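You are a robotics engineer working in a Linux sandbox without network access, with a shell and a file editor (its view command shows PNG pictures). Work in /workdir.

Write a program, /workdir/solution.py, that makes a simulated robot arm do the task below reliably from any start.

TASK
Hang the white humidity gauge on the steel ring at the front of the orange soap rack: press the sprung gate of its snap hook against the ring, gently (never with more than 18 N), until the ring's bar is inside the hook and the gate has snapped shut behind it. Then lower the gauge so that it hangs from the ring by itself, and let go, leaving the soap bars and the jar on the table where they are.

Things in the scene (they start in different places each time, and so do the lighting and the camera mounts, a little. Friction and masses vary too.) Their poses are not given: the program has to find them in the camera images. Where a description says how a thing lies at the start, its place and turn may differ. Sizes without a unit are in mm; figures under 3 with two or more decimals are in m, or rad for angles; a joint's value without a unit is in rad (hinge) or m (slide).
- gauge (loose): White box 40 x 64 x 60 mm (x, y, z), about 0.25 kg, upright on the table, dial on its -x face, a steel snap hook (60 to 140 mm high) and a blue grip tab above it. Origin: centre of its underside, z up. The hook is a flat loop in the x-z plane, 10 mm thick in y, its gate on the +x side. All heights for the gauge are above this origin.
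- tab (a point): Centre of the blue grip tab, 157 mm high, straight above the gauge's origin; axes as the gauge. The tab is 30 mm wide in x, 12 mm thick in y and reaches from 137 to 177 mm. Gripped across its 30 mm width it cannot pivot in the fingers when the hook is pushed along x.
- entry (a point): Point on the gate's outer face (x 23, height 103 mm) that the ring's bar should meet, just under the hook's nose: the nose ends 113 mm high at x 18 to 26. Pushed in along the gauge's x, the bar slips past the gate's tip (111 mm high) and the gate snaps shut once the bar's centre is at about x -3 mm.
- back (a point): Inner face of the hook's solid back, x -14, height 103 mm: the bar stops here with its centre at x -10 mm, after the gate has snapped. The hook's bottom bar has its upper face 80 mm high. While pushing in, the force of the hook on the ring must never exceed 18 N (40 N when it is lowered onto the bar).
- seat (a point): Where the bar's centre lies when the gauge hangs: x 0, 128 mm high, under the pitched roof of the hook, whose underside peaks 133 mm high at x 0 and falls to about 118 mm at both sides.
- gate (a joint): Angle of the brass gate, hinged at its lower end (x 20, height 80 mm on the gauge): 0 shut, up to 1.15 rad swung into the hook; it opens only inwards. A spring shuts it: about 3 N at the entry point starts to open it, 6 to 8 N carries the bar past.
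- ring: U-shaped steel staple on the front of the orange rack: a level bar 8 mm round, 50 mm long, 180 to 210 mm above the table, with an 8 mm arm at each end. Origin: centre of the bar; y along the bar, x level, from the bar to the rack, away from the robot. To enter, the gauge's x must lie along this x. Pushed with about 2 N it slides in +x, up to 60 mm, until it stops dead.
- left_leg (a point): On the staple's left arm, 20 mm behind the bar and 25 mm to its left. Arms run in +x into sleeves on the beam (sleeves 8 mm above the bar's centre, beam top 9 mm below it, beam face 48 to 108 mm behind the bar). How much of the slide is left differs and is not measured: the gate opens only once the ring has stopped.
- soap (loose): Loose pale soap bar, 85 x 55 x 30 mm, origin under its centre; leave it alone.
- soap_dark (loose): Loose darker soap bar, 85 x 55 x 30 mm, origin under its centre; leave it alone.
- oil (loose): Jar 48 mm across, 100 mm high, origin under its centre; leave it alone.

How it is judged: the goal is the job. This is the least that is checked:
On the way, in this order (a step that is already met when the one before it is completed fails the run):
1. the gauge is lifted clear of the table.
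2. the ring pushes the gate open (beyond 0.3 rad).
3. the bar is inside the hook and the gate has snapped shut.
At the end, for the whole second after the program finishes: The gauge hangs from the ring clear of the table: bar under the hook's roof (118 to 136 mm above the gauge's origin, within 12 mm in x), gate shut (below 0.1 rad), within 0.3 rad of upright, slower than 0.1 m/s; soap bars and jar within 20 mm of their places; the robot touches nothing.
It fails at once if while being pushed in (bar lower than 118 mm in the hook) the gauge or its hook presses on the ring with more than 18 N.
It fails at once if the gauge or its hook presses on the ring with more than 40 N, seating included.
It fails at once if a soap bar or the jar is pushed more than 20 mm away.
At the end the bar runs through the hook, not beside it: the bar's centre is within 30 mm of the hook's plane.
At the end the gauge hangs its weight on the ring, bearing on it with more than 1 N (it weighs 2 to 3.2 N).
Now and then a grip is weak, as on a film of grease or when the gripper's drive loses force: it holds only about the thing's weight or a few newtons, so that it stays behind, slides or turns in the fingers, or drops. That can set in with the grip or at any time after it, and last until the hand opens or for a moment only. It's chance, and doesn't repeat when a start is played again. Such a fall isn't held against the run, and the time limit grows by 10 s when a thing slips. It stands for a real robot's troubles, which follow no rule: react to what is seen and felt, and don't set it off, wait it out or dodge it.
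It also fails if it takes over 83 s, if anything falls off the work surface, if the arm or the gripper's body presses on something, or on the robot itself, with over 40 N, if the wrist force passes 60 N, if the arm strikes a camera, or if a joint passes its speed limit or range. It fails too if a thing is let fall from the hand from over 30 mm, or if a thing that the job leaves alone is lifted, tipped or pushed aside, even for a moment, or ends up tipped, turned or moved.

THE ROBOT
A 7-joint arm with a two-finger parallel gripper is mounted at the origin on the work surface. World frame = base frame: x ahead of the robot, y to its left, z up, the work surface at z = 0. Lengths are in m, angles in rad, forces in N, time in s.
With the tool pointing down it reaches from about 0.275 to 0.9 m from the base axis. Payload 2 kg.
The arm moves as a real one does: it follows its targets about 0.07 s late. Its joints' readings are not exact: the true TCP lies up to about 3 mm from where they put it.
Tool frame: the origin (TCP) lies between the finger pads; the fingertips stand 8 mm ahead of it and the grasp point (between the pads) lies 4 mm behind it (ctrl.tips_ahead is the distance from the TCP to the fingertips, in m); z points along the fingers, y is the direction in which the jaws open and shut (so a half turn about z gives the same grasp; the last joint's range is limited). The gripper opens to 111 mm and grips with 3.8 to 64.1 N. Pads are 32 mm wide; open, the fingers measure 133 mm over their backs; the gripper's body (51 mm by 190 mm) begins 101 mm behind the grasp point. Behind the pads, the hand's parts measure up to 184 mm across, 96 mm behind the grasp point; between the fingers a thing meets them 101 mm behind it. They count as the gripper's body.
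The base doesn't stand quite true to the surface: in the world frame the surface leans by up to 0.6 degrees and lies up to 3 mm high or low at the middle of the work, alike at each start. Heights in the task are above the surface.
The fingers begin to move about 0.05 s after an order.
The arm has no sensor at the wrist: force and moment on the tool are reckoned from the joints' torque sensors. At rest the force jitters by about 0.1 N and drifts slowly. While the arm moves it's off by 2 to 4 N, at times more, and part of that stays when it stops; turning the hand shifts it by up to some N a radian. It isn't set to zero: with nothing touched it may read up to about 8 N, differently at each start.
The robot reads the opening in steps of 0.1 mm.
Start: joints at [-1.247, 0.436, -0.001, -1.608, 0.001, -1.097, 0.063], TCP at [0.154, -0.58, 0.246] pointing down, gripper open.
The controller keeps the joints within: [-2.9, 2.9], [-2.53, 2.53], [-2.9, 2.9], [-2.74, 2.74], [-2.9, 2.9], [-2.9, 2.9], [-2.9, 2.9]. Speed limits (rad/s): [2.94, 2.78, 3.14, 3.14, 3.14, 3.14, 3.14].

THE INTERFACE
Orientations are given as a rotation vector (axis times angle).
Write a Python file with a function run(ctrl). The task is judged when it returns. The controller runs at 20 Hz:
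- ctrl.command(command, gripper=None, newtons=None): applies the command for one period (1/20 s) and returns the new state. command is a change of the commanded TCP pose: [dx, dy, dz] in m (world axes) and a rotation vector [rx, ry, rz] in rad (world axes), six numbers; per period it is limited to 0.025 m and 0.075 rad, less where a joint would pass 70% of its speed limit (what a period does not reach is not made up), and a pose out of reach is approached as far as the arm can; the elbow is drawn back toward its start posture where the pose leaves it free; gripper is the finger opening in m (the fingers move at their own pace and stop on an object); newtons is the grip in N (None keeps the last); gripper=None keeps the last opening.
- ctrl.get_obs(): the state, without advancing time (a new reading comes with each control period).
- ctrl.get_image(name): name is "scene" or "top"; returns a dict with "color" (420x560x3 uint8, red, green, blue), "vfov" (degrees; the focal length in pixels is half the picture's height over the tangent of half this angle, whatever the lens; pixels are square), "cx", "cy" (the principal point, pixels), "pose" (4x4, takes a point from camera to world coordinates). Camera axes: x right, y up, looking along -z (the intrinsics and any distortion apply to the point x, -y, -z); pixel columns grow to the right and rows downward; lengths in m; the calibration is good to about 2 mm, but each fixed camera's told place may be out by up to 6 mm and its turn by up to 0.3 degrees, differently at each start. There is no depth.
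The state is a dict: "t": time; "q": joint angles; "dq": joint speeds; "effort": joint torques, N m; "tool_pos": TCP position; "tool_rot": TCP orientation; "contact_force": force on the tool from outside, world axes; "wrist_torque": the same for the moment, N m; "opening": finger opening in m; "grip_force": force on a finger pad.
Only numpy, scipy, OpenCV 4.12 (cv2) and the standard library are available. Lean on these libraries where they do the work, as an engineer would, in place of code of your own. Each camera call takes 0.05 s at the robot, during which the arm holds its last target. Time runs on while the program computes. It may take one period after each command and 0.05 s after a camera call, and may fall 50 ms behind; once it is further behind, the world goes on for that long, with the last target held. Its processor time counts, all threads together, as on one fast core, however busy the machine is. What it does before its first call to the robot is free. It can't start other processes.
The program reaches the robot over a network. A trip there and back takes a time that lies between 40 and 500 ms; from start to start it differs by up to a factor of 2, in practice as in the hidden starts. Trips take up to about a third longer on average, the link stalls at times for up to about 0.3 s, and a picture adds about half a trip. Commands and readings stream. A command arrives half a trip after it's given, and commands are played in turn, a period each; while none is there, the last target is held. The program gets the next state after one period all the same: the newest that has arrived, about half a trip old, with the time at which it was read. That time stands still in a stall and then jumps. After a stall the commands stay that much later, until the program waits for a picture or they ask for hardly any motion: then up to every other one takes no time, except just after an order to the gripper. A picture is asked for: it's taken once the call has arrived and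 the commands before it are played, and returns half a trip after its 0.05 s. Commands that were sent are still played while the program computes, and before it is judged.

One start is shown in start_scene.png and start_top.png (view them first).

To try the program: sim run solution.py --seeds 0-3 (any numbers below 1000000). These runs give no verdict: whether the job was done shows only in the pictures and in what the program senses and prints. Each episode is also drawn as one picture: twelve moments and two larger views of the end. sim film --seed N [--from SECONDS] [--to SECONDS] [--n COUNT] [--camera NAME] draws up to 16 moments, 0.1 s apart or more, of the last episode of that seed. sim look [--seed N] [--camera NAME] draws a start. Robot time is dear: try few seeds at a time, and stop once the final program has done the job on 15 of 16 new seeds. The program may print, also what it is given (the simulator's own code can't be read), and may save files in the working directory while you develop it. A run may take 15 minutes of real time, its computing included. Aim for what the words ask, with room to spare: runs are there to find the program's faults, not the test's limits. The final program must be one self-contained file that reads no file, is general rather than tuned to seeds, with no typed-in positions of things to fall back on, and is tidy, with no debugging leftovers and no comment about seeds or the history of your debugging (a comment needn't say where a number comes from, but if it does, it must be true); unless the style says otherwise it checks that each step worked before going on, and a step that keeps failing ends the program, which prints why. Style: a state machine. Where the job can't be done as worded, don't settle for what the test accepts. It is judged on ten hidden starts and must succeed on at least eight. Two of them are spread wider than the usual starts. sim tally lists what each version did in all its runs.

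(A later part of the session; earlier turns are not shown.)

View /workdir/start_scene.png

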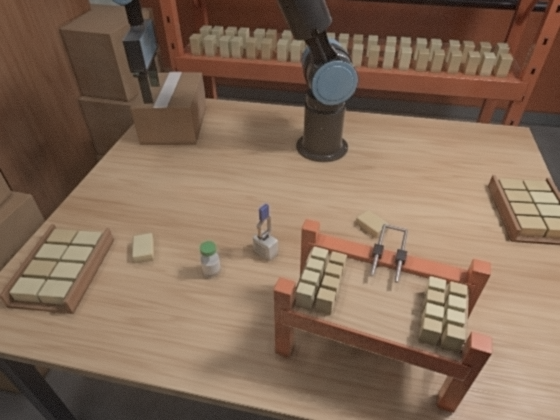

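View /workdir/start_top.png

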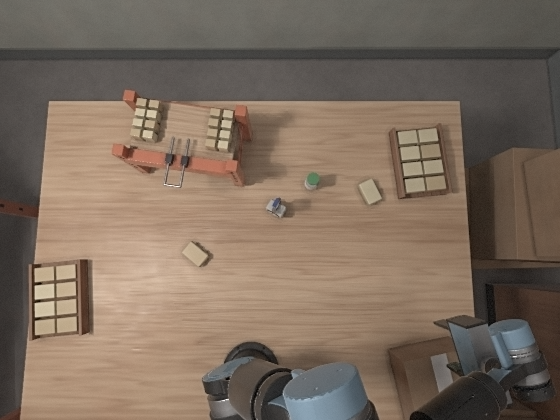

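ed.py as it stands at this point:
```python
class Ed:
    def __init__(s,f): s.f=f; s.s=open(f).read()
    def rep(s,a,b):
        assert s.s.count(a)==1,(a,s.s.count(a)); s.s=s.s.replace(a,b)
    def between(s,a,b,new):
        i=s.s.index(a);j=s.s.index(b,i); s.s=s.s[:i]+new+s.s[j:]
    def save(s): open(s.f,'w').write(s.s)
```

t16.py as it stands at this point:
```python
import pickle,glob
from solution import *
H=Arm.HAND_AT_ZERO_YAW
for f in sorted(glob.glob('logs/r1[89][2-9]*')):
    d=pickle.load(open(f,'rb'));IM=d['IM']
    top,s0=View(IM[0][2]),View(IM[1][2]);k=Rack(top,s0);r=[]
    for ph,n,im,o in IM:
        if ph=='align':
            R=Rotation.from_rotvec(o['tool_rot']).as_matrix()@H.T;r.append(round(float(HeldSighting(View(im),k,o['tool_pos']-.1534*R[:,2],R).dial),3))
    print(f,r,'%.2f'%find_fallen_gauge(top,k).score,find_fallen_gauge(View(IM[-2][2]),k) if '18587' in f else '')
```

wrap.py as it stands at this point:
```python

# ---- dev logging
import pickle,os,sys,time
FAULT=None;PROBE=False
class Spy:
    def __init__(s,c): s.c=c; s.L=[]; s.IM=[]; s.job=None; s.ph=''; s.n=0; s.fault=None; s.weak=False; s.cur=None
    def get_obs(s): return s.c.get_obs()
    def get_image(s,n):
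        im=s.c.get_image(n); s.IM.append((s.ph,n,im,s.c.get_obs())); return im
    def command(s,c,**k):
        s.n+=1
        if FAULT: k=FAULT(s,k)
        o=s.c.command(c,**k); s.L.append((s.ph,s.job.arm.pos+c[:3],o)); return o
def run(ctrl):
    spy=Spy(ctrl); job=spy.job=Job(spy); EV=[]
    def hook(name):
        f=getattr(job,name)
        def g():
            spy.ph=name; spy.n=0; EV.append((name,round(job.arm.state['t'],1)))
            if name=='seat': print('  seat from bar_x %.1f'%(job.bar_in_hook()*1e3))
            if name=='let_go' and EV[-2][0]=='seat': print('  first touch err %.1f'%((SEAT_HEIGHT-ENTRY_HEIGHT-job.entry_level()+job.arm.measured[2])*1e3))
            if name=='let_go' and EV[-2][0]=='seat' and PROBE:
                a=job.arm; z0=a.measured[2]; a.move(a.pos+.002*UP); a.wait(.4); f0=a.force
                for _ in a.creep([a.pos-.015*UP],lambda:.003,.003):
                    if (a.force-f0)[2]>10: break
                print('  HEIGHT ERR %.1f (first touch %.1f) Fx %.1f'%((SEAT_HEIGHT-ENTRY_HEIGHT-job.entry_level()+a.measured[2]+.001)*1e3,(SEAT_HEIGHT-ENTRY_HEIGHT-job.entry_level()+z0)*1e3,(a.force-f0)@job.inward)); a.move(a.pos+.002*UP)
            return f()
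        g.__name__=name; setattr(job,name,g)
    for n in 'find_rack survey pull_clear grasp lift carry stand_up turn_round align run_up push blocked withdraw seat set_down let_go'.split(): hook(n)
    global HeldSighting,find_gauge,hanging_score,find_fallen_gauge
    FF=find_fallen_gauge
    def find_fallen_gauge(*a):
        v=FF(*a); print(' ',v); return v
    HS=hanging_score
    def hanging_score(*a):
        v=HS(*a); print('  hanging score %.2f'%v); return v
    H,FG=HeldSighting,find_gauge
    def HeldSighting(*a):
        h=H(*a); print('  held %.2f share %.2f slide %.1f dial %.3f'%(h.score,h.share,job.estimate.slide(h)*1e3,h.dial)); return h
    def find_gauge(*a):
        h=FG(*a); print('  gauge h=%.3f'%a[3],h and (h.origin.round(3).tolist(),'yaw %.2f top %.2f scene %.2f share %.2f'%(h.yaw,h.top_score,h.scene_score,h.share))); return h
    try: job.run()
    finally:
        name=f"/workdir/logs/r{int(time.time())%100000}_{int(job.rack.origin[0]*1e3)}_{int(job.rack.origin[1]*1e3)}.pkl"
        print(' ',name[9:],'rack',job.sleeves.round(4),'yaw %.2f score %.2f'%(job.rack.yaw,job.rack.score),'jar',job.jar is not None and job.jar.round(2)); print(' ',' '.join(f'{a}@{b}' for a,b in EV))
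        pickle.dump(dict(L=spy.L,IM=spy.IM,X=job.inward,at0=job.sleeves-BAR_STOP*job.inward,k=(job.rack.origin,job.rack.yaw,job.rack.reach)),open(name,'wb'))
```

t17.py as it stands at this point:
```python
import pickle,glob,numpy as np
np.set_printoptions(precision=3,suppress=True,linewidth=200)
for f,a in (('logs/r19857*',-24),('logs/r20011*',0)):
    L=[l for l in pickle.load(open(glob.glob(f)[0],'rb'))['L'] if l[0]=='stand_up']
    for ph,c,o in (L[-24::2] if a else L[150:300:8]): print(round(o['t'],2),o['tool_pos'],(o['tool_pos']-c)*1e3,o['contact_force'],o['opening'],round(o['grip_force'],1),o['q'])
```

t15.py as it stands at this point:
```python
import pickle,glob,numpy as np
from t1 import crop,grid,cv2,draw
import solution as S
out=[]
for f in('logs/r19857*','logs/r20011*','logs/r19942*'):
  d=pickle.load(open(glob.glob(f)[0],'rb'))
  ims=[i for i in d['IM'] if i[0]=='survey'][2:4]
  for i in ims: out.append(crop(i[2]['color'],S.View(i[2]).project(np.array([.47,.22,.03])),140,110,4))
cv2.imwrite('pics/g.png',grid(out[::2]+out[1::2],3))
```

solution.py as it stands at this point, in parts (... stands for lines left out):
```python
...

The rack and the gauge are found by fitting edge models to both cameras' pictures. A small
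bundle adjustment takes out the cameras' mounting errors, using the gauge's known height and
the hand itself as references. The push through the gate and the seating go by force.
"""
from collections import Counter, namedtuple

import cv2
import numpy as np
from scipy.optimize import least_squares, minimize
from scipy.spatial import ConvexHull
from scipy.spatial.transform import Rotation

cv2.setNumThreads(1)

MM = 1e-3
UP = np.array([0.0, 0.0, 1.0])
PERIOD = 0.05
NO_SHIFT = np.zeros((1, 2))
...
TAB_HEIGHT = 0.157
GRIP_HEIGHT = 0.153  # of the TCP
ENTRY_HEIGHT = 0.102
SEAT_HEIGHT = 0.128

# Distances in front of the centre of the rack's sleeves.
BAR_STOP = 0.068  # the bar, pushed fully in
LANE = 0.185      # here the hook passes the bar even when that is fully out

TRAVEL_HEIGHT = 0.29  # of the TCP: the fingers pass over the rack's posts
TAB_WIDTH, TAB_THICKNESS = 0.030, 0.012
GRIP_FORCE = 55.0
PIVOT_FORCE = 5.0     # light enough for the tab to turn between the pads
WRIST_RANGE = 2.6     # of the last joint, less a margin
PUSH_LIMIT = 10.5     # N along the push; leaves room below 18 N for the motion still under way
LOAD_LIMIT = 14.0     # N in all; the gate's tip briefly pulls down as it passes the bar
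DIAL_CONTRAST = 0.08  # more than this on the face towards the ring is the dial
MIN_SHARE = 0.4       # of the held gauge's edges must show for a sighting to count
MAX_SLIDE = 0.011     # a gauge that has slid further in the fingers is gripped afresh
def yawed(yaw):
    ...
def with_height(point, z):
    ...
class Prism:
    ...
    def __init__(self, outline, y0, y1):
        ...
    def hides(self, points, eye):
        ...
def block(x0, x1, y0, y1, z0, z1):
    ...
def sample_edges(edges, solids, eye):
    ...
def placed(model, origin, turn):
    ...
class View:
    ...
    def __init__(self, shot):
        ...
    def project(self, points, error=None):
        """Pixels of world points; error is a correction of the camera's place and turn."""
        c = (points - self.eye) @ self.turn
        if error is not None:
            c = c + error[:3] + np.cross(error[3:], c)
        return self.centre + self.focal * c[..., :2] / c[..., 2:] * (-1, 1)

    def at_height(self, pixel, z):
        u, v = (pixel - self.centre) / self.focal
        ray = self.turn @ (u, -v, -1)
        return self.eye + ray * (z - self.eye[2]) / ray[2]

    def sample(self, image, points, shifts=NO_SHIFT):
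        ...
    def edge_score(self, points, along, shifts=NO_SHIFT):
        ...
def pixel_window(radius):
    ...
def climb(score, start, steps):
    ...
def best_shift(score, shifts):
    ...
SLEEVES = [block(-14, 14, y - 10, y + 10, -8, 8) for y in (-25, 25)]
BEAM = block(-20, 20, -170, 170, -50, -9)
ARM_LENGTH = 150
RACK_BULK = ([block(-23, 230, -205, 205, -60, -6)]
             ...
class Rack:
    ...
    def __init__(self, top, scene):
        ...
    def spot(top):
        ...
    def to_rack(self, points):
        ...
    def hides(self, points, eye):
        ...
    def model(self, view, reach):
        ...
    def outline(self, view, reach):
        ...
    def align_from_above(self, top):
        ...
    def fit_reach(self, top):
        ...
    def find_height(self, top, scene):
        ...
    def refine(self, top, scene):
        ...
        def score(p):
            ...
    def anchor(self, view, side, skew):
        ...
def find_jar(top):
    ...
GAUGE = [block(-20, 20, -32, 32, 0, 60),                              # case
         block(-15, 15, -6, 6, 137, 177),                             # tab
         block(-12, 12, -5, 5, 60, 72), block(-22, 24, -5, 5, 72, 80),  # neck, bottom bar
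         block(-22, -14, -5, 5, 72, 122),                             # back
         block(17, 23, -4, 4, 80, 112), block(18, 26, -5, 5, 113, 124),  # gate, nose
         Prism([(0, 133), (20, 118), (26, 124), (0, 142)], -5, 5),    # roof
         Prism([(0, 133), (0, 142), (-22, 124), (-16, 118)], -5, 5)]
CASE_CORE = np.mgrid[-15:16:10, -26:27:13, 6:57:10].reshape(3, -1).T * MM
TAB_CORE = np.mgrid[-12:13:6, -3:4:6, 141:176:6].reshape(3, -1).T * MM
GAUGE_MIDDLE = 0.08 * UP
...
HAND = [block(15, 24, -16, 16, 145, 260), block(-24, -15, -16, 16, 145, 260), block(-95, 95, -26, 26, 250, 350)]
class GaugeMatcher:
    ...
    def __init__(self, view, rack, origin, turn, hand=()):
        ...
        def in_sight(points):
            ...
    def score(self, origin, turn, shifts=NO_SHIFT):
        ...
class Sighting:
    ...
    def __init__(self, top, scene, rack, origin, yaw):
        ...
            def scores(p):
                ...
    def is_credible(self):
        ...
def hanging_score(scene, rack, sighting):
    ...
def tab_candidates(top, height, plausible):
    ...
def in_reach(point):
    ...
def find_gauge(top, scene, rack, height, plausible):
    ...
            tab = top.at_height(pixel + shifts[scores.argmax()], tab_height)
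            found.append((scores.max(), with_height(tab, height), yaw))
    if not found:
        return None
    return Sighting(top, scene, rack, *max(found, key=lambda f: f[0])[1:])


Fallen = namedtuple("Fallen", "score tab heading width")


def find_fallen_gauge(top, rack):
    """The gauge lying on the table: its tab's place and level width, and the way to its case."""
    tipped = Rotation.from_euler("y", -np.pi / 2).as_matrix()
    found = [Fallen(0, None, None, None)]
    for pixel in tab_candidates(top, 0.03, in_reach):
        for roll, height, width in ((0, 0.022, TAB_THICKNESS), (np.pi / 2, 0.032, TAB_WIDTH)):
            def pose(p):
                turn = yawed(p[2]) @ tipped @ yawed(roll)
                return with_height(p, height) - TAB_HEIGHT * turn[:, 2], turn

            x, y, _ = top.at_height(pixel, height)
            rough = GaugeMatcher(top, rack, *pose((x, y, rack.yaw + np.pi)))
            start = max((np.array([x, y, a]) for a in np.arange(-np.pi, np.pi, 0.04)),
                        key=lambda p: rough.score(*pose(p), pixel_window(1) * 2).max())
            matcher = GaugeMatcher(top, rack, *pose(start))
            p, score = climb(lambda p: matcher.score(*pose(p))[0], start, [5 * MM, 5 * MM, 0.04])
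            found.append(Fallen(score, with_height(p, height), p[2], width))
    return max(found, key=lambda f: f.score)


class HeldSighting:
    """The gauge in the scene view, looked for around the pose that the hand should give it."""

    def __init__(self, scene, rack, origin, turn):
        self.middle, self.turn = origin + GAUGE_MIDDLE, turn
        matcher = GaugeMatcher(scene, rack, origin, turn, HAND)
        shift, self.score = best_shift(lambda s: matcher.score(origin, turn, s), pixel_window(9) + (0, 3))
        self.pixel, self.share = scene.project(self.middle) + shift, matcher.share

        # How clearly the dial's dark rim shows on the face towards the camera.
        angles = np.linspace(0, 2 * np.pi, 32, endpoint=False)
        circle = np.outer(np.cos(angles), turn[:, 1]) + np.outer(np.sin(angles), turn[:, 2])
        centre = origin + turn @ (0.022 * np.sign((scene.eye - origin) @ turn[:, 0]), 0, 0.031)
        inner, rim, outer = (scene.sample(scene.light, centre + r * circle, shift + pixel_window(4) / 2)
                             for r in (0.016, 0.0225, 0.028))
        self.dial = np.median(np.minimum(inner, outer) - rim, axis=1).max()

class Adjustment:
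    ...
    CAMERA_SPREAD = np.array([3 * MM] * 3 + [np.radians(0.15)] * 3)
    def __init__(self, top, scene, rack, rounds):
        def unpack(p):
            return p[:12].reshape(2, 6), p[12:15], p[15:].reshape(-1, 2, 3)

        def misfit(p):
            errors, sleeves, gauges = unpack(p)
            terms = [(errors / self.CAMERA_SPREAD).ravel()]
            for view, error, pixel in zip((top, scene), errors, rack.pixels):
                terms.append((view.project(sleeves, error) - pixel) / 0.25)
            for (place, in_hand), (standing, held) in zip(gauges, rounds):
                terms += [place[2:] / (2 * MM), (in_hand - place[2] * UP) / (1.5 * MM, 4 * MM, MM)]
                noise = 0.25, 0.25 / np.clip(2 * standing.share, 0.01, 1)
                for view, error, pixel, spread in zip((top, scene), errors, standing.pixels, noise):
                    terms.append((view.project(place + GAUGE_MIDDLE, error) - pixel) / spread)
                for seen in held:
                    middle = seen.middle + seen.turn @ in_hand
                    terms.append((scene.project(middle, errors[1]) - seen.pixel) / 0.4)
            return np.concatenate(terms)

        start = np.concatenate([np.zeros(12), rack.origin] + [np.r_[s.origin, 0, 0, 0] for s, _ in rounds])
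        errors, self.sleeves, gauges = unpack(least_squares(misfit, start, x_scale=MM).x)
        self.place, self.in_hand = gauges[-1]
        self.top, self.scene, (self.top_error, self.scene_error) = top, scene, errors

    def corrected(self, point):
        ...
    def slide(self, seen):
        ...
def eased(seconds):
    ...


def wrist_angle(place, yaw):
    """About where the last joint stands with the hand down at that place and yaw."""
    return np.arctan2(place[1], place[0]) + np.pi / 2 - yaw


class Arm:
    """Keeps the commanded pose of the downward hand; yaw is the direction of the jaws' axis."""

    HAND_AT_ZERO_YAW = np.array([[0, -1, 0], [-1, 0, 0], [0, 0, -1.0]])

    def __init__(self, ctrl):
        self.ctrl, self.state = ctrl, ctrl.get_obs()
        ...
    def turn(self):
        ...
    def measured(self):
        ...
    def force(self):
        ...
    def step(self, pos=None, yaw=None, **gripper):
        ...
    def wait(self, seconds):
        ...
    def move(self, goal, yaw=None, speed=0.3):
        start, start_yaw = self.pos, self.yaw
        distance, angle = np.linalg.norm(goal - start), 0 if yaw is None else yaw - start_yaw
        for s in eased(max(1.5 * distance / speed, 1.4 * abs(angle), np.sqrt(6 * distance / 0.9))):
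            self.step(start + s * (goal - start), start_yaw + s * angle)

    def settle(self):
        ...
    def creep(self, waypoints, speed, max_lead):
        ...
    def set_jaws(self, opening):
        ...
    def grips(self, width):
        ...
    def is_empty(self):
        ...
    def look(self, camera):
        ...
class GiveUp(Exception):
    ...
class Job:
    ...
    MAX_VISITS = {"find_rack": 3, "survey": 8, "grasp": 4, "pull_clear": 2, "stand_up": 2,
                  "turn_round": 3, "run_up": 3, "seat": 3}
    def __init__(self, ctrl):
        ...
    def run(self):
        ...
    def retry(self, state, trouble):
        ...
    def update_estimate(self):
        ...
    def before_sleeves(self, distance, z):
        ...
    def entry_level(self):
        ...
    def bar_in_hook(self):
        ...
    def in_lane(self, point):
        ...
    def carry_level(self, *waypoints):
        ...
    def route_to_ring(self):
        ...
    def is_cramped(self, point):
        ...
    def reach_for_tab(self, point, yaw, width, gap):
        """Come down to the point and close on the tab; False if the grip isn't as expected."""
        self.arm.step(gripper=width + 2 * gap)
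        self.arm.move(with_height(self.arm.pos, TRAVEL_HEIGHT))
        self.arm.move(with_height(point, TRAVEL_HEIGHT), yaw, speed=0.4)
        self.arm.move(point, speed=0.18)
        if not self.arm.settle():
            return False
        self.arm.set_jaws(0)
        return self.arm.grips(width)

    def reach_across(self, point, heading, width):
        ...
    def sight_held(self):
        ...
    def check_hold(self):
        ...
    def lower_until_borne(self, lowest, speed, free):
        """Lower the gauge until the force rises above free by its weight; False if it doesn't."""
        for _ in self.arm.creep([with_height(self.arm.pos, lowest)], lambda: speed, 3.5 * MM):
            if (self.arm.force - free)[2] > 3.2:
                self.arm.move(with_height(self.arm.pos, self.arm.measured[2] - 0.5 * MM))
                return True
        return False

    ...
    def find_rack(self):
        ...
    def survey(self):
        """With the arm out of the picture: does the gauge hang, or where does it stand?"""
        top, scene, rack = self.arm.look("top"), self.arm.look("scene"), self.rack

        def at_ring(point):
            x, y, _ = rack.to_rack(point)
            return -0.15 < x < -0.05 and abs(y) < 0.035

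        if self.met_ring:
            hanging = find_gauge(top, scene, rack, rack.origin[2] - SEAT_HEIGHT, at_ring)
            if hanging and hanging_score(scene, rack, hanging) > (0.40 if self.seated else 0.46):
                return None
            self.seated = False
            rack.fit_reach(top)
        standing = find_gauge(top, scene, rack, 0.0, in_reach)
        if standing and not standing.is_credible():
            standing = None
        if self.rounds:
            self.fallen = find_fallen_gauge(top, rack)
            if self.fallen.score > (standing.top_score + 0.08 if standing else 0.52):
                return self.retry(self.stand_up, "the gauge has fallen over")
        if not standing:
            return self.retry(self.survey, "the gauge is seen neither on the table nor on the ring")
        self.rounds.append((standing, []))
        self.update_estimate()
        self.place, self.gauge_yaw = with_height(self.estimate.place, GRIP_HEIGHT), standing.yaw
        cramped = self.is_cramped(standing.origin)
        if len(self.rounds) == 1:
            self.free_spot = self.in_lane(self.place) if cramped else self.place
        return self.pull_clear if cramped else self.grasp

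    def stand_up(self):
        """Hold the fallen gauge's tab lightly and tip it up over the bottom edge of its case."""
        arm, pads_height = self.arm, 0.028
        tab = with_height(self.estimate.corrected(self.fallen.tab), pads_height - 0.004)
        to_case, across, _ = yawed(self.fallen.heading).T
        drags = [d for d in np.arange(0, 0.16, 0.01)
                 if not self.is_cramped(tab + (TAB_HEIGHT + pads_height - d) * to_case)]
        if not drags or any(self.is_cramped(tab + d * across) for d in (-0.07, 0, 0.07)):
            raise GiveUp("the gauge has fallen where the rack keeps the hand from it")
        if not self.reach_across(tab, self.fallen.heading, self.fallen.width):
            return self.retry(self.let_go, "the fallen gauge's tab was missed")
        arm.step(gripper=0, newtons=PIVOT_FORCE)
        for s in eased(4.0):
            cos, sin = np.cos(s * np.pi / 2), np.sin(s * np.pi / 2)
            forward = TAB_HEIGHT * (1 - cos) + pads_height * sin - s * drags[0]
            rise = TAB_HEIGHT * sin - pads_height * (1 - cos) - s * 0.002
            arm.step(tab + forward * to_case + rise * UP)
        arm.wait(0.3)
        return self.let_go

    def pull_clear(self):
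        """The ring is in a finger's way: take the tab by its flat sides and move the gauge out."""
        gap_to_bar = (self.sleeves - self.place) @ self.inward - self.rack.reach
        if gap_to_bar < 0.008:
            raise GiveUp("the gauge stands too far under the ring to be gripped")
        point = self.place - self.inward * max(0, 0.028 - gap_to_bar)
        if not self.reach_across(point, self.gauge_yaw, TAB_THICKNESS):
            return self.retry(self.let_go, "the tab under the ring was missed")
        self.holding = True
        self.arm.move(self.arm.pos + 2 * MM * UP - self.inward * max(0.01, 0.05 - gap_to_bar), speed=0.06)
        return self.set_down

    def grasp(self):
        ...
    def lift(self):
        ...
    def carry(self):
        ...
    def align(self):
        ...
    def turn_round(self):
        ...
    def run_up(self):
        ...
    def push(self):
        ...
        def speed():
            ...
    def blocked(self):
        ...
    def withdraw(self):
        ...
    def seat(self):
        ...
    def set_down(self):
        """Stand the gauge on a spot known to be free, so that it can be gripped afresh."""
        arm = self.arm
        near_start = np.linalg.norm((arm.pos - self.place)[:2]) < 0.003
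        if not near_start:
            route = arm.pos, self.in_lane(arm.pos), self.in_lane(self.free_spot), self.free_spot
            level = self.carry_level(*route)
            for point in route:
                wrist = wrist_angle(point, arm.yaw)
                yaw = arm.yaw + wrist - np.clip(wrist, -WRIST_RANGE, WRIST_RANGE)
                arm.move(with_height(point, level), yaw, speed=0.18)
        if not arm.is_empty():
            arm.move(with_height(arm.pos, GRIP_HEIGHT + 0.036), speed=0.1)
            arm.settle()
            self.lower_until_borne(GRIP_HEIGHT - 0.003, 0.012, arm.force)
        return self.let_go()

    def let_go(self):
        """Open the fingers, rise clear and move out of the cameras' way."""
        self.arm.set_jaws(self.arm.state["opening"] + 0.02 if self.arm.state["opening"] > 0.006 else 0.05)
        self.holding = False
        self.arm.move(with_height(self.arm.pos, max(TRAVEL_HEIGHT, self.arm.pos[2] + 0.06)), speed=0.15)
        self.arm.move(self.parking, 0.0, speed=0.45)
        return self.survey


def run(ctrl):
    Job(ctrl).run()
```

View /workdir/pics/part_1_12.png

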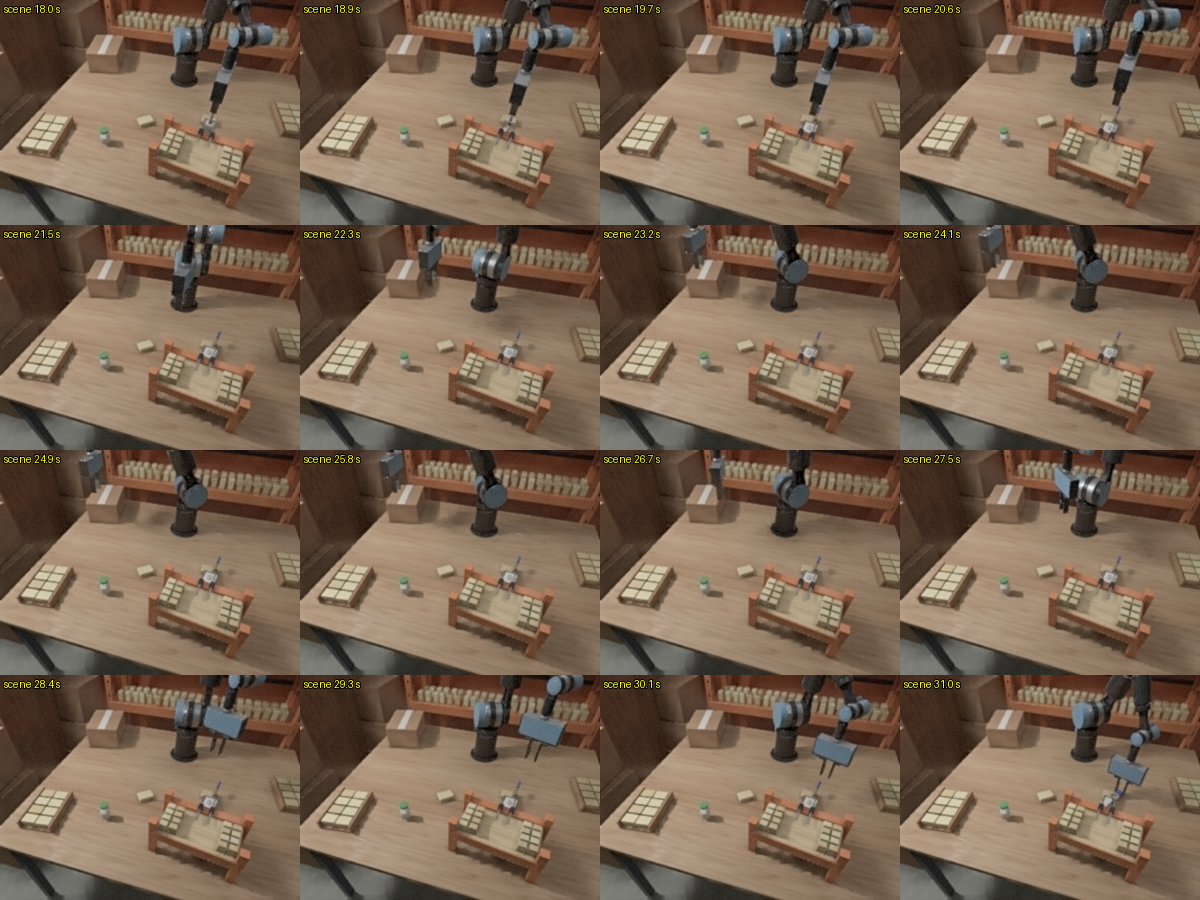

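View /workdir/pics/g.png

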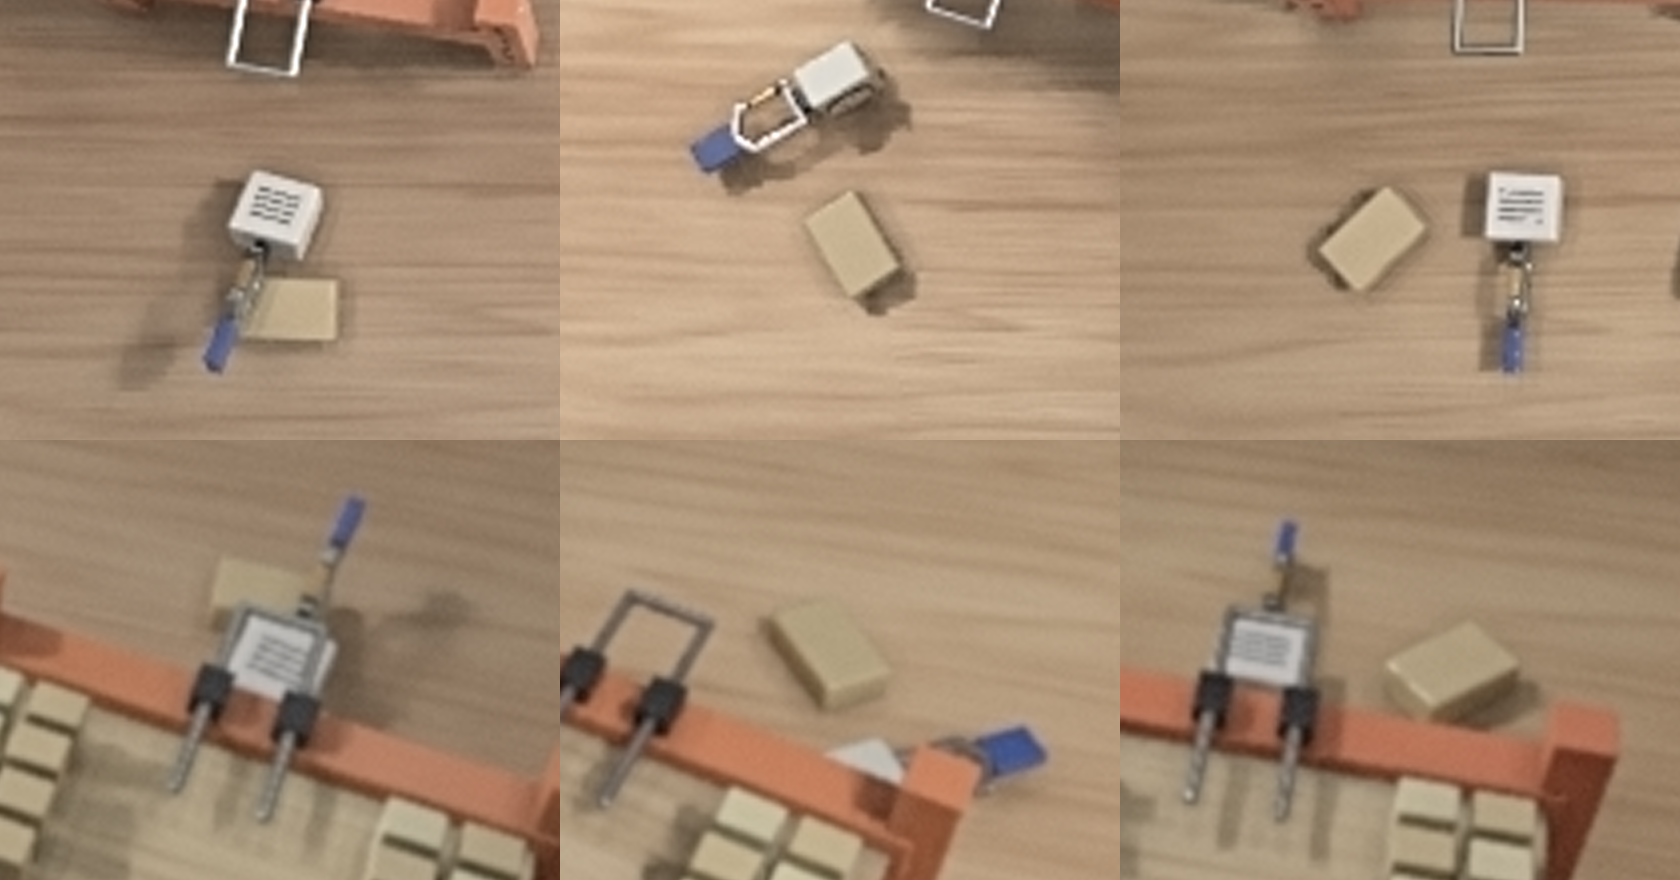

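```bash
cd /workdir; python3 - <<'E'
from ed import Ed
e=Ed('solution.py')
e.rep("PIVOT_FORCE = 5.0 ","PIVOT_FORCE = 8.0 ")
e.between("Fallen = namedtuple","class HeldSighting",'''Fallen = namedtuple("Fallen", "score tab heading width")


def find_fallen_gauge(top, scene, rack):
    """The gauge lying on the table or leaning on something; the views must be corrected ones.

    Gives the tab's centre, the heading from there to the case, and the tab's level width.
    """
    found = [Fallen(0, None, None, None)]
    for pixel, (roll, half_case, width) in product(tab_candidates(top, 0.04, in_reach),
                                                   ((0, 0.02, TAB_THICKNESS), (np.pi / 2, 0.032, TAB_WIDTH))):
        def pose(p):
            """p: the tab's offset in pixels in the top view, the heading and the lean."""
            lean = abs(p[3])
            turn = Rotation.from_euler("ZYZ", (p[2], lean - np.pi / 2, roll)).as_matrix()
            tab = top.at_height(pixel + p[:2], TAB_HEIGHT * np.sin(lean) + half_case * np.cos(lean))
            return tab - TAB_HEIGHT * turn[:, 2], turn

        def score(p):
            return (above.score(*pose(p))[0] + aside.share * aside.score(*pose(p))[0]) / (1 + aside.share)

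        above = GaugeMatcher(top, rack, *pose(np.array([0, 0, rack.yaw + np.pi, 0])))
        p = max((np.array([0, 0, heading, 0.15]) for heading in np.arange(-np.pi, np.pi, 0.07)),
                key=lambda p: above.score(*pose(p), pixel_window(1) * 2).max())
        above, aside = (GaugeMatcher(view, rack, *pose(p)) for view in (top, scene))
        p = max((p + (0, 0, turn, lean) for turn in (-0.06, 0, 0.06) for lean in np.arange(-0.15, 0.6, 0.05)),
                key=score)
        p, _ = climb(score, p, [1.5, 1.5, 0.03, 0.04])
        origin, turn = pose(p)
        found.append(Fallen(above.score(origin, turn)[0], origin + TAB_HEIGHT * turn[:, 2], p[2], width))
    return max(found, key=lambda f: f.score)


''')
e.rep("\nimport cv2\n","from itertools import product\n\nimport cv2\n")
e.between("        self.top, self.scene, (self.top_error","    def slide","        self.scene, (self.top_error, self.scene_error) = scene, errors\n\n")
e.rep("    def at_height(self",'''    def corrected(self, error):
        """The same picture with that correction applied to its camera."""
        view = copy(self)
        view.turn = self.turn @ Rotation.from_rotvec(-error[3:]).as_matrix()
        view.eye = self.eye - view.turn @ error[:3]
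        return view

    def at_height(self''')
e.rep("from itertools","from copy import copy\nfrom itertools")
e.between("        if self.rounds:\n            self.fallen","        if not standing:",'''        if self.rounds and not (standing and standing.top_score > 0.6):
            self.fallen = find_fallen_gauge(top.corrected(self.estimate.top_error),
                                            scene.corrected(self.estimate.scene_error), rack)
            if self.fallen.score > (standing.top_score + 0.05 if standing else 0.52):
                return self.retry(self.stand_up, "the gauge has fallen over")
''')
e.between("        arm, pads_height = self.arm","    def pull_clear",'''        arm, (_, tab, heading, width) = self.arm, self.fallen
        to_case, across, _ = yawed(heading).T
        pads = with_height(tab, max(tab[2], 0.028))
        radius = np.hypot(TAB_HEIGHT, 0.026)
        start = np.arcsin(pads[2] / radius)
        edge = with_height(pads, 0) + radius * np.cos(start) * to_case
        drags = [d for d in np.arange(0, 0.16, 0.01) if not self.is_cramped(edge + (0.026 - d) * to_case)]
        if not drags or any(self.is_cramped(tab + d * across) for d in (-0.07, 0, 0.07)):
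            raise GiveUp("the gauge has fallen where the rack keeps the hand from it")
        if not self.reach_across(pads - PADS_BEHIND * UP, heading, width):
            return self.retry(self.let_go, "the fallen gauge's tab was missed")
        arm.step(gripper=0, newtons=PIVOT_FORCE)
        offset, end = arm.pos - pads, np.arctan2(TAB_HEIGHT, -0.026)
        for s in eased(3.5):
            angle = start + s * (end - start)
            arc = (radius - s * 0.002) * (np.sin(angle) * UP - np.cos(angle) * to_case)
            arm.step(edge + arc + offset - s * drags[0] * to_case)
        arm.wait(0.3)
        return self.let_go

''')
e.rep("TRAVEL_HEIGHT = 0.29","PADS_BEHIND = 0.004   # from the TCP up to the middle of the pads\nTRAVEL_HEIGHT = 0.29")
e.rep("""        self.arm.move(point, speed=0.18)
        if not""","""        self.arm.move(with_height(point, max(point[2], 0.044)), speed=0.2)
        if point[2] < 0.044 and self.arm.settle():  # this low, a finger may meet a soap bar
            if self.lower_until_borne(point[2], 0.012, self.arm.force):
                self.arm.move(self.arm.pos + 0.003 * UP)
        if not""")
e.rep('"""Lower the gauge until the force rises above free by its weight; False if it doesn\'t."""','"""Lower the hand until it reads a few newtons above free; False if it never does."""')
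e.rep("1.4 * abs(angle)","1.15 * abs(angle)")
e.between("    def let_go(self):","def run(ctrl)",'''    def let_go(self):
        """Open the fingers and rise clear."""
        arm = self.arm
        arm.set_jaws(0.05 if arm.is_empty() else arm.state["opening"] + 0.02)
        self.holding, self.released_at = False, arm.measured
        arm.move(with_height(arm.pos, max(TRAVEL_HEIGHT, arm.pos[2] + 0.07)), speed=0.15)
        return self.confirm if self.seated else self.park

    def confirm(self):
        """Let the gauge come to rest and see that it still hangs where it was let go."""
        self.arm.wait(1.5)
        scene = self.arm.look("scene").corrected(self.estimate.scene_error)
        turn = yawed(self.rack.yaw)
        origin = self.released_at - self.grip_height * UP + self.arm.turn @ self.estimate.in_hand
        seen = GaugeMatcher(scene, self.rack, origin, turn).score(origin, turn, pixel_window(3)).max()
        return None if seen > 0.46 else self.park

    def park(self):
        """Move the arm out of the cameras' way."""
        self.arm.move(self.parking, within_wrist_range(self.parking, self.arm.yaw), speed=0.45)
        return self.survey


''')
e.rep("""                wrist = wrist_angle(point, arm.yaw)
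                yaw = arm.yaw + wrist - np.clip(wrist, -WRIST_RANGE, WRIST_RANGE)
                arm.move(with_height(point, level), yaw, speed=0.18)""","""                arm.move(with_height(point, level), within_wrist_range(point, arm.yaw), speed=0.2)""")
e.rep("class Arm:",'''def within_wrist_range(place, yaw):
    """The nearest yaw that the wrist can take at that place."""
    wrist = wrist_angle(place, yaw)
    return yaw + wrist - np.clip(wrist, -WRIST_RANGE, WRIST_RANGE)


class Arm:''')
e.save()
e=Ed('wrap.py')
e.rep("stand_up turn_round","confirm park stand_up turn_round")
e.rep("            return f()","""            if name=='confirm' and SWING:
                job.arm.wait(1.5); r=[]
                o=job.released_at-job.grip_height*UP;T=yawed(job.rack.yaw)
                V=[job.arm.look('scene') for i in range(6)]
                for v in V:
                    m=GaugeMatcher(v,job.rack,o,T);sh,sc=best_shift(lambda s:m.score(o,T,s),pixel_window(6));r.append(np.r_[sh,sc].round(2).tolist())
                print('  swing',r)
            return f()""")
e.rep("PROBE=False","PROBE=False;SWING=False")
e.save()
E
cat > t16.py <<'E'
import pickle,glob,time
from solution import *
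for f in('logs/r19857*','logs/r20011*','logs/r19942*','logs/r18587*'):
    d=pickle.load(open(glob.glob(f)[0],'rb'));IM=d['IM']
    top,s0=View(IM[0][2]),View(IM[1][2]);k=Rack(top,s0);st=find_gauge(top,s0,k,0.,in_reach);A=Adjustment(top,s0,k,[(st,[])])
    P=np.array([.5,.2,.05]);print(s0.project(P,A.scene_error)-s0.corrected(A.scene_error).project(P))
    ims=[View(i[2]) for i in IM if i[0]=='survey'][2:4];t=time.time()
    print(f,find_fallen_gauge(ims[0].corrected(A.top_error),ims[1].corrected(A.scene_error),k),time.time()-t)
E
OMP_NUM_THREADS=1 python3 t16.py
```

```text
[-1.32050818e-04 -1.95798540e-05]
logs/r19857* Fallen(score=np.float64(0.658455107955287), tab=array([0.36286275, 0.25205355, 0.07983668]), heading=np.float64(-0.269805993376815), width=0.012) 3.7639617919921875
[ 1.23316598e-05 -1.27751260e-05]
logs/r20011* Fallen(score=np.float64(0.7182819725278916), tab=array([0.53228802, 0.33626347, 0.03330179]), heading=np.float64(-1.013256248709345), width=0.03) 3.906127691268921
[-0.00056276  0.00041267]
logs/r19942* Fallen(score=np.float64(0.6988231466005193), tab=array([0.35547059, 0.12151987, 0.02820595]), heading=np.float64(-0.06891266074811211), width=0.012) 3.634565830230713
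[ 1.23316598e-05 -1.27751260e-05]
logs/r18587* Fallen(score=np.float64(0.6833123770013446), tab=array([0.55896079, 0.34397829, 0.03668775]), heading=np.float64(-0.9642682445106998), width=0.012) 3.9666409492492676
```

```bash
cd /workdir; (cat solution.py wrap.py faults.py; echo "FAULT=CASES['a']") > dev_a.py
cat > scen.py <<'E'

# scripted scenario: grip back to front, then leave the gauge standing under the ring once
SWING=True
_run_up,_grasp=Job.run_up,Job.grasp
def run_up(self):
    if not hasattr(self,'staged'):
        self.staged=True; a=self.arm; self.met_ring=True
        a.move(with_height(a.pos,self.grip_height+.003),speed=.1)
        a.move(self.before_sleeves(self.rack.reach+.034,a.pos[2]),speed=.06); a.move(a.pos-.003*UP); a.wait(.3)
        a.set_jaws(.034); a.move(a.pos+.03*UP,speed=.05); print('  staged'); a.move(a.pos+.06*UP)
        return self.let_go
    return _run_up(self)
run_up.__name__='run_up'
def grasp(self):
    if len(self.rounds)==2 or FLIP: self.gauge_yaw+=np.pi*FLIP
    return _grasp(self)
E
(cat solution.py wrap.py scen.py; echo "FLIP=0;Job.run_up=run_up") > dev_u.py
(cat solution.py wrap.py scen.py; echo "FLIP=1;Job.grasp=grasp") > dev_f.py
sim run dev_a.py --seeds 12,17; sim run dev_u.py --seeds 5; sim run dev_f.py --seeds 15
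```

```text
seed 12: stopped at 93.01 s: out of time (93.01 s, 3.87 s of it while the program computed)
  peaks (forces smoothed over 0.04 s; joint_speed as a share of its limit): {'wrist_N': 16.6, 'joint_speed': 0.61}
  printed:
      gauge h=0.000 ([0.563, -0.268, 0.0], 'yaw 0.49 top 0.71 scene 0.55 share 1.00')
      held 0.55 share 0.81 slide 0.4 dial -0.023
      held 0.52 share 0.82 slide 0.6 dial -0.033
      held 0.61 share 0.81 slide 5.3 dial -0.004
      FAULT drop push 18.2
    18.4 s: the grip gave way at the ring; next: withdraw.
    18.9 s: the gauge slipped out of the fingers at the ring; next: let_go.
      gauge h=0.052 ([0.59, 0.207, 0.052], 'yaw 1.49 top 0.38 scene 0.49 share 0.61')
      hanging score 0.33
      gauge h=0.000 ([0.472, 0.21, 0.0], 'yaw 1.25 top 0.49 scene 0.41 share 0.89')
      Fallen(score=np.float64(0.6871467297098757), tab=array([0.36541604, 0.26819913, 0.07742757]), heading=np.float64(-0.35945741948370274), width=0.012)
    23.2 s: the gauge has fallen over; next: stand_up.
      gauge h=0.052 ([0.555, 0.186, 0.052], 'yaw -0.34 top 0.63 scene 0.45 share 0.78')
      hanging score 0.32
      gauge h=0.000 ([0.56, 0.195, 0.0], 'yaw -0.37 top 0.66 scene 0.61 share 0.37')
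      gauge h=0.052 ([0.59, 0.207, 0.052], 'yaw 1.50 top 0.38 scene 0.27 share 0.61')
      hanging score 0.27
      gauge h=0.000 ([0.568, -0.27, 0.0], 'yaw -0.39 top 0.67 scene 0.54 share 1.00')
      held 0.54 share 0.90 slide -1.8 dial 0.001
      held 0.53 share 0.90 slide 0.5 dial -0.016
      held 0.60 share 0.81 slide 3.5 dial 0.016
      seat from bar_x -0.6
      first touch err -0.0
      logs/r20383_658_191.pkl rack [0.656  0.1916 0.187 ] yaw -0.15 score 0.51 jar [ 0.7 -0.3  0.1]
      find_rack@0.0 survey@0.0 grasp@0.0 lift@6.7 carry@8.2 align@13.3 run_up@14.9 push@15.5 withdraw@18.4 let_go@18.9 park@20.3 survey@23.2 stand_up@23.2 let_go@35.2 park@37.2 survey@40.2 pull_clear@40.2 set_down@47.9 let_go@59.9 park@61.9 survey@63.8 grasp@63.8 lift@70.1 carry@71.9 align@77.1 run_up@79.2 push@79.9 seat@88.0 let_go@92.7
seed 17: ran (63.03 s, 4.62 s of it while the program computed)
  peaks (forces smoothed over 0.04 s; joint_speed as a share of its limit): {'wrist_N': 3.85, 'joint_speed': 0.37}
  printed:
      gauge h=0.000 ([0.511, -0.36, 0.0], 'yaw 0.31 top 0.58 scene 0.58 share 1.00')
      held 0.54 share 0.77 slide -2.0 dial -0.017
      held 0.56 share 0.78 slide -0.6 dial -0.033
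      held 0.64 share 0.81 slide -2.0 dial -0.006
      FAULT drop push 16.8
    17.0 s: the grip gave way at the ring; next: withdraw.
    17.5 s: the gauge slipped out of the fingers at the ring; next: let_go.
      gauge h=0.060 None
      gauge h=0.000 ([0.479, 0.044, 0.0], 'yaw 0.08 top 0.54 scene 0.44 share 0.93')
      Fallen(score=np.float64(0.6461961130544831), tab=array([0.36513111, 0.05869218, 0.02361342]), heading=np.float64(0.0981766029031399), width=0.012)
    21.6 s: the gauge has fallen over; next: stand_up.
      gauge h=0.060 None
      gauge h=0.000 ([0.517, 0.067, 0.0], 'yaw -1.49 top 0.51 scene 0.38 share 0.83')
      Fallen(score=np.float64(0.6438893572935269), tab=array([0.42668112, 0.0672843 , 0.02600156]), heading=np.float64(0.08837268242798854), width=0.012)
    40.4 s: the gauge has fallen over; next: stand_up.
      gauge h=0.060 None
      gauge h=0.000 ([0.54, 0.051, 0.0], 'yaw 0.05 top 0.51 scene 0.44 share 0.75')
      Fallen(score=np.float64(0.6530739838806892), tab=array([0.428797  , 0.06953717, 0.02087363]), heading=np.float64(0.07631412178381437), width=0.012)
    59.9 s: the gauge has fallen over; next: stand_up.
    Giving up at stand_up: the gauge has fallen over, time and again.
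      logs/r20320_687_79.pkl rack [0.6916 0.0768 0.1955] yaw -0.01 score 0.46 jar [ 0.64 -0.23  0.1 ]
      find_rack@0.0 survey@0.0 grasp@0.0 lift@5.9 carry@7.5 align@11.7 run_up@13.1 push@13.7 withdraw@17.0 let_go@17.5 park@18.9 survey@21.6 stand_up@21.6 let_go@35.8 park@37.9 survey@40.4 stand_up@40.4 let_go@55.1 park@57.2 survey@59.9
seed 12 drawn, picture: /workdir/pics/film_39_12.png
seed 17 drawn, picture: /workdir/pics/film_39_17.png
2 run
seed 5: stopped at 14.54 s: the force at the wrist passed 60 N (14.54 s, 0.72 s of it while the program computed)
  peaks (forces smoothed over 0.04 s; joint_speed as a share of its limit): {'wrist_N': 61.02, 'joint_speed': 0.42}
  printed:
      gauge h=0.000 ([0.578, -0.2, 0.0], 'yaw -0.54 top 0.64 scene 0.61 share 1.00')
      held 0.59 share 0.90 slide -2.2 dial -0.008
      held 0.62 share 0.90 slide 1.3 dial -0.044
      held 0.59 share 0.82 slide -2.7 dial -0.017
      logs/r20427_688_167.pkl rack [0.6912 0.1674 0.1935] yaw -0.07 score 0.49 jar [ 0.66 -0.27  0.1 ]
      find_rack@0.0 survey@0.0 grasp@0.0 lift@6.5 carry@8.0 align@12.1 run_up@13.5
seed 5 drawn, picture: /workdir/pics/film_40_5.png
1 run
seed 15: ran (40.15 s, 0.82 s of it while the program computed)
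  peaks (forces smoothed over 0.04 s; joint_speed as a share of its limit): {'wrist_N': 11.12, 'joint_speed': 0.49}
  printed:
      gauge h=0.000 ([0.542, -0.147, 0.0], 'yaw -0.02 top 0.64 scene 0.62 share 1.00')
      held 0.58 share 0.76 slide 4.2 dial -0.024
      held 0.57 share 0.77 slide -2.9 dial -0.046
      held 0.57 share 0.79 slide 3.2 dial 0.201
    16.4 s: the dial faces the ring; next: turn_round.
      held 0.61 share 0.78 slide 4.3 dial -0.005
      seat from bar_x 0.1
      first touch err 7.0
      swing [[-2.41, 2.88, 0.69], [-2.46, 2.85, 0.69], [-2.45, 2.78, 0.69], [-2.45, 2.79, 0.69], [-2.44, 2.81, 0.69], [-2.48, 2.85, 0.69]]
    The gauge hangs on the ring.
      logs/r20518_682_169.pkl rack [0.6771 0.1695 0.1869] yaw -0.22 score 0.51 jar [ 0.7  -0.24  0.1 ]
      find_rack@0.0 survey@0.0 grasp@0.0 lift@8.7 carry@10.2 align@15.3 turn_round@16.4 align@20.1 run_up@21.6 push@22.2 seat@29.9 let_go@32.8 confirm@34.1
seed 15 drawn, picture: /workdir/pics/film_41_15.png
1 run
```

```bash
cd /workdir; cat > t17.py <<'E'
import pickle,glob,numpy as np
np.set_printoptions(precision=3,suppress=True,linewidth=200)
L=pickle.load(open(glob.glob('logs/r20320*')[0],'rb'))['L'];L=[l for l in L if 28<l[2]['t']<38 or 49<l[2]['t']<56]
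for ph,c,o in L[::7]: print(ph,round(o['t'],2),o['tool_pos'],o['contact_force'],o['opening'],round(o['grip_force'],1))
L=pickle.load(open(glob.glob('logs/r20427*')[0],'rb'))['L']
for ph,c,o in L[-12::2]: print(ph,round(o['t'],2),o['tool_pos'],o['contact_force'],o['opening'],round(o['grip_force'],1))
E
python3 t17.py; sim film --seed 17 --from 30 --to 38 --n 12
```

View /workdir/pics/film_40_5.png

```text
stand_up 28.04 [0.364 0.058 0.044] [ 2.638 -1.835 -0.995] 0.03599 0.0
stand_up 28.4 [0.366 0.059 0.045] [ 1.863 -1.842 -0.951] 0.03599 0.0
stand_up 28.76 [0.365 0.059 0.044] [ 2.164 -1.223 -0.931] 0.03599 0.0
stand_up 29.1 [0.365 0.059 0.04 ] [ 2.473 -1.565 -1.003] 0.03599 0.0
stand_up 29.29 [0.365 0.059 0.038] [ 2.433 -1.442 -0.886] 0.03599 0.0
stand_up 29.8 [0.365 0.059 0.035] [ 2.888 -2.086 -0.399] 0.03599 0.0
stand_up 30.15 [0.365 0.059 0.033] [ 2.331 -1.999 -0.397] 0.03599 0.0
stand_up 30.5 [0.365 0.059 0.031] [ 2.384 -1.727 -0.054] 0.03599 0.0
stand_up 30.85 [0.365 0.059 0.029] [ 2.53  -1.722 -0.229] 0.03599 0.0
stand_up 31.2 [0.365 0.059 0.025] [ 2.659 -2.155 -1.383] 0.03599 0.0
stand_up 31.55 [0.365 0.059 0.024] [ 2.171 -2.046 -1.074] 0.03599 0.0
stand_up 31.9 [0.365 0.059 0.024] [ 2.442 -2.201 -1.38 ] 0.011833999999999999 55.0
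stand_up 32.25 [0.365 0.059 0.024] [ 2.806 -2.016 -1.49 ] 0.011956 8.0
stand_up 32.6 [0.364 0.058 0.028] [ 2.388 -2.49  -3.654] 0.011956 8.0
stand_up 32.95 [0.37  0.059 0.045] [ 2.137 -2.785 -3.899] 0.011956 8.0
stand_up 33.3 [0.38  0.06  0.068] [ 2.322 -2.228 -3.072] 0.011956 8.0
stand_up 33.66 [0.398 0.062 0.096] [ 1.131 -2.263 -3.367] 0.011956 8.0
stand_up 33.99 [0.422 0.064 0.119] [ 2.306 -1.685 -3.321] 0.011956 8.0
stand_up 34.35 [0.453 0.067 0.14 ] [ 0.865 -2.201 -3.048] 0.011956 8.0
stand_up 34.7 [0.485 0.07  0.15 ] [ 1.916 -0.741 -4.738] 0.011956 8.0
stand_up 35.05 [0.514 0.073 0.154] [ 2.073 -1.525 -3.621] 0.011956 8.0
stand_up 35.4 [0.535 0.075 0.153] [ 1.736 -1.758 -3.843] 0.011956 8.0
stand_up 35.75 [0.546 0.076 0.151] [ 1.446 -1.505 -3.284] 0.011956 8.0
let_go 36.09 [0.547 0.077 0.151] [ 1.123 -1.488 -3.293] 0.011956 8.0
let_go 36.45 [0.547 0.077 0.152] [ 1.081 -1.354 -0.805] 0.031842 0.0
let_go 36.8 [0.546 0.076 0.151] [ 1.073 -1.109 -0.814] 0.031964 0.0
let_go 37.14 [0.546 0.076 0.17 ] [ 1.982 -1.286 -2.094] 0.031964 0.0
let_go 37.5 [0.547 0.077 0.219] [ 2.844 -1.959 -1.16 ] 0.031964 0.0
let_go 37.85 [0.547 0.077 0.268] [ 2.478 -1.476 -1.042] 0.031964 0.0
stand_up 49.2 [0.427 0.067 0.034] [ 2.249 -1.873 -0.589] 0.03599 0.0
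stand_up 49.55 [0.427 0.067 0.031] [ 2.588 -1.542 -0.078] 0.03599 0.0
stand_up 49.9 [0.427 0.067 0.028] [ 2.207 -0.948 -0.646] 0.03599 0.0
stand_up 50.25 [0.427 0.067 0.027] [ 2.442 -1.357 -0.697] 0.03599 0.0
stand_up 50.61 [0.427 0.067 0.024] [ 2.338 -1.44  -0.632] 0.03599 0.0
stand_up 50.95 [0.427 0.067 0.025] [ 2.445 -1.77  -0.971] 0.03599 0.0
stand_up 51.3 [0.427 0.067 0.024] [ 2.117 -1.527 -0.532] 0.011833999999999999 55.0
stand_up 51.65 [0.427 0.067 0.024] [ 2.543 -1.337 -1.385] 0.011956 8.0
stand_up 52.0 [0.425 0.067 0.028] [ 1.779 -1.822 -3.211] 0.011956 8.0
stand_up 52.36 [0.427 0.067 0.046] [ 2.516 -1.278 -3.953] 0.011956 8.0
stand_up 52.71 [0.431 0.068 0.07 ] [ 2.449 -1.831 -3.682] 0.011956 8.0
stand_up 53.06 [0.441 0.069 0.097] [ 2.712 -2.531 -3.776] 0.011956 8.0
stand_up 53.4 [0.457 0.07  0.121] [ 2.407 -2.247 -4.052] 0.011956 8.0
stand_up 53.76 [0.48  0.072 0.141] [ 2.254 -0.517 -4.064] 0.011956 8.0
stand_up 54.1 [0.503 0.074 0.15 ] [ 1.696 -1.492 -3.097] 0.011956 8.0
stand_up 54.46 [0.525 0.076 0.154] [ 2.512 -1.481 -4.194] 0.011956 8.0
stand_up 54.8 [0.54  0.077 0.153] [ 2.632 -1.61  -4.047] 0.011956 8.0
stand_up 55.15 [0.548 0.078 0.151] [ 2.607 -2.015 -4.476] 0.011956 8.0
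let_go 55.5 [0.549 0.078 0.151] [ 2.28  -1.71  -4.265] 0.011833999999999999 55.3
let_go 55.86 [0.549 0.078 0.151] [ 2.216 -2.064 -1.412] 0.031842 0.0
run_up 13.92 [0.507 0.18  0.237] [ 1.963 -4.052 -3.168] 0.029646 55.0
run_up 14.02 [0.507 0.18  0.229] [ 2.111 -3.946 -2.381] 0.029646 55.0
run_up 14.1 [0.507 0.18  0.222] [ 1.431 -3.579 -2.903] 0.029646 55.0
run_up 14.22 [0.507 0.18  0.211] [ 1.956 -3.552 -2.867] 0.029646 55.0
run_up 14.32 [0.507 0.18  0.201] [ 2.042 -3.702 -4.127] 0.029646 55.0
run_up 14.42 [0.507 0.18  0.192] [ 1.714 -3.814 -3.821] 0.029646 55.0
picture: /workdir/pics/part_2_17.png
```

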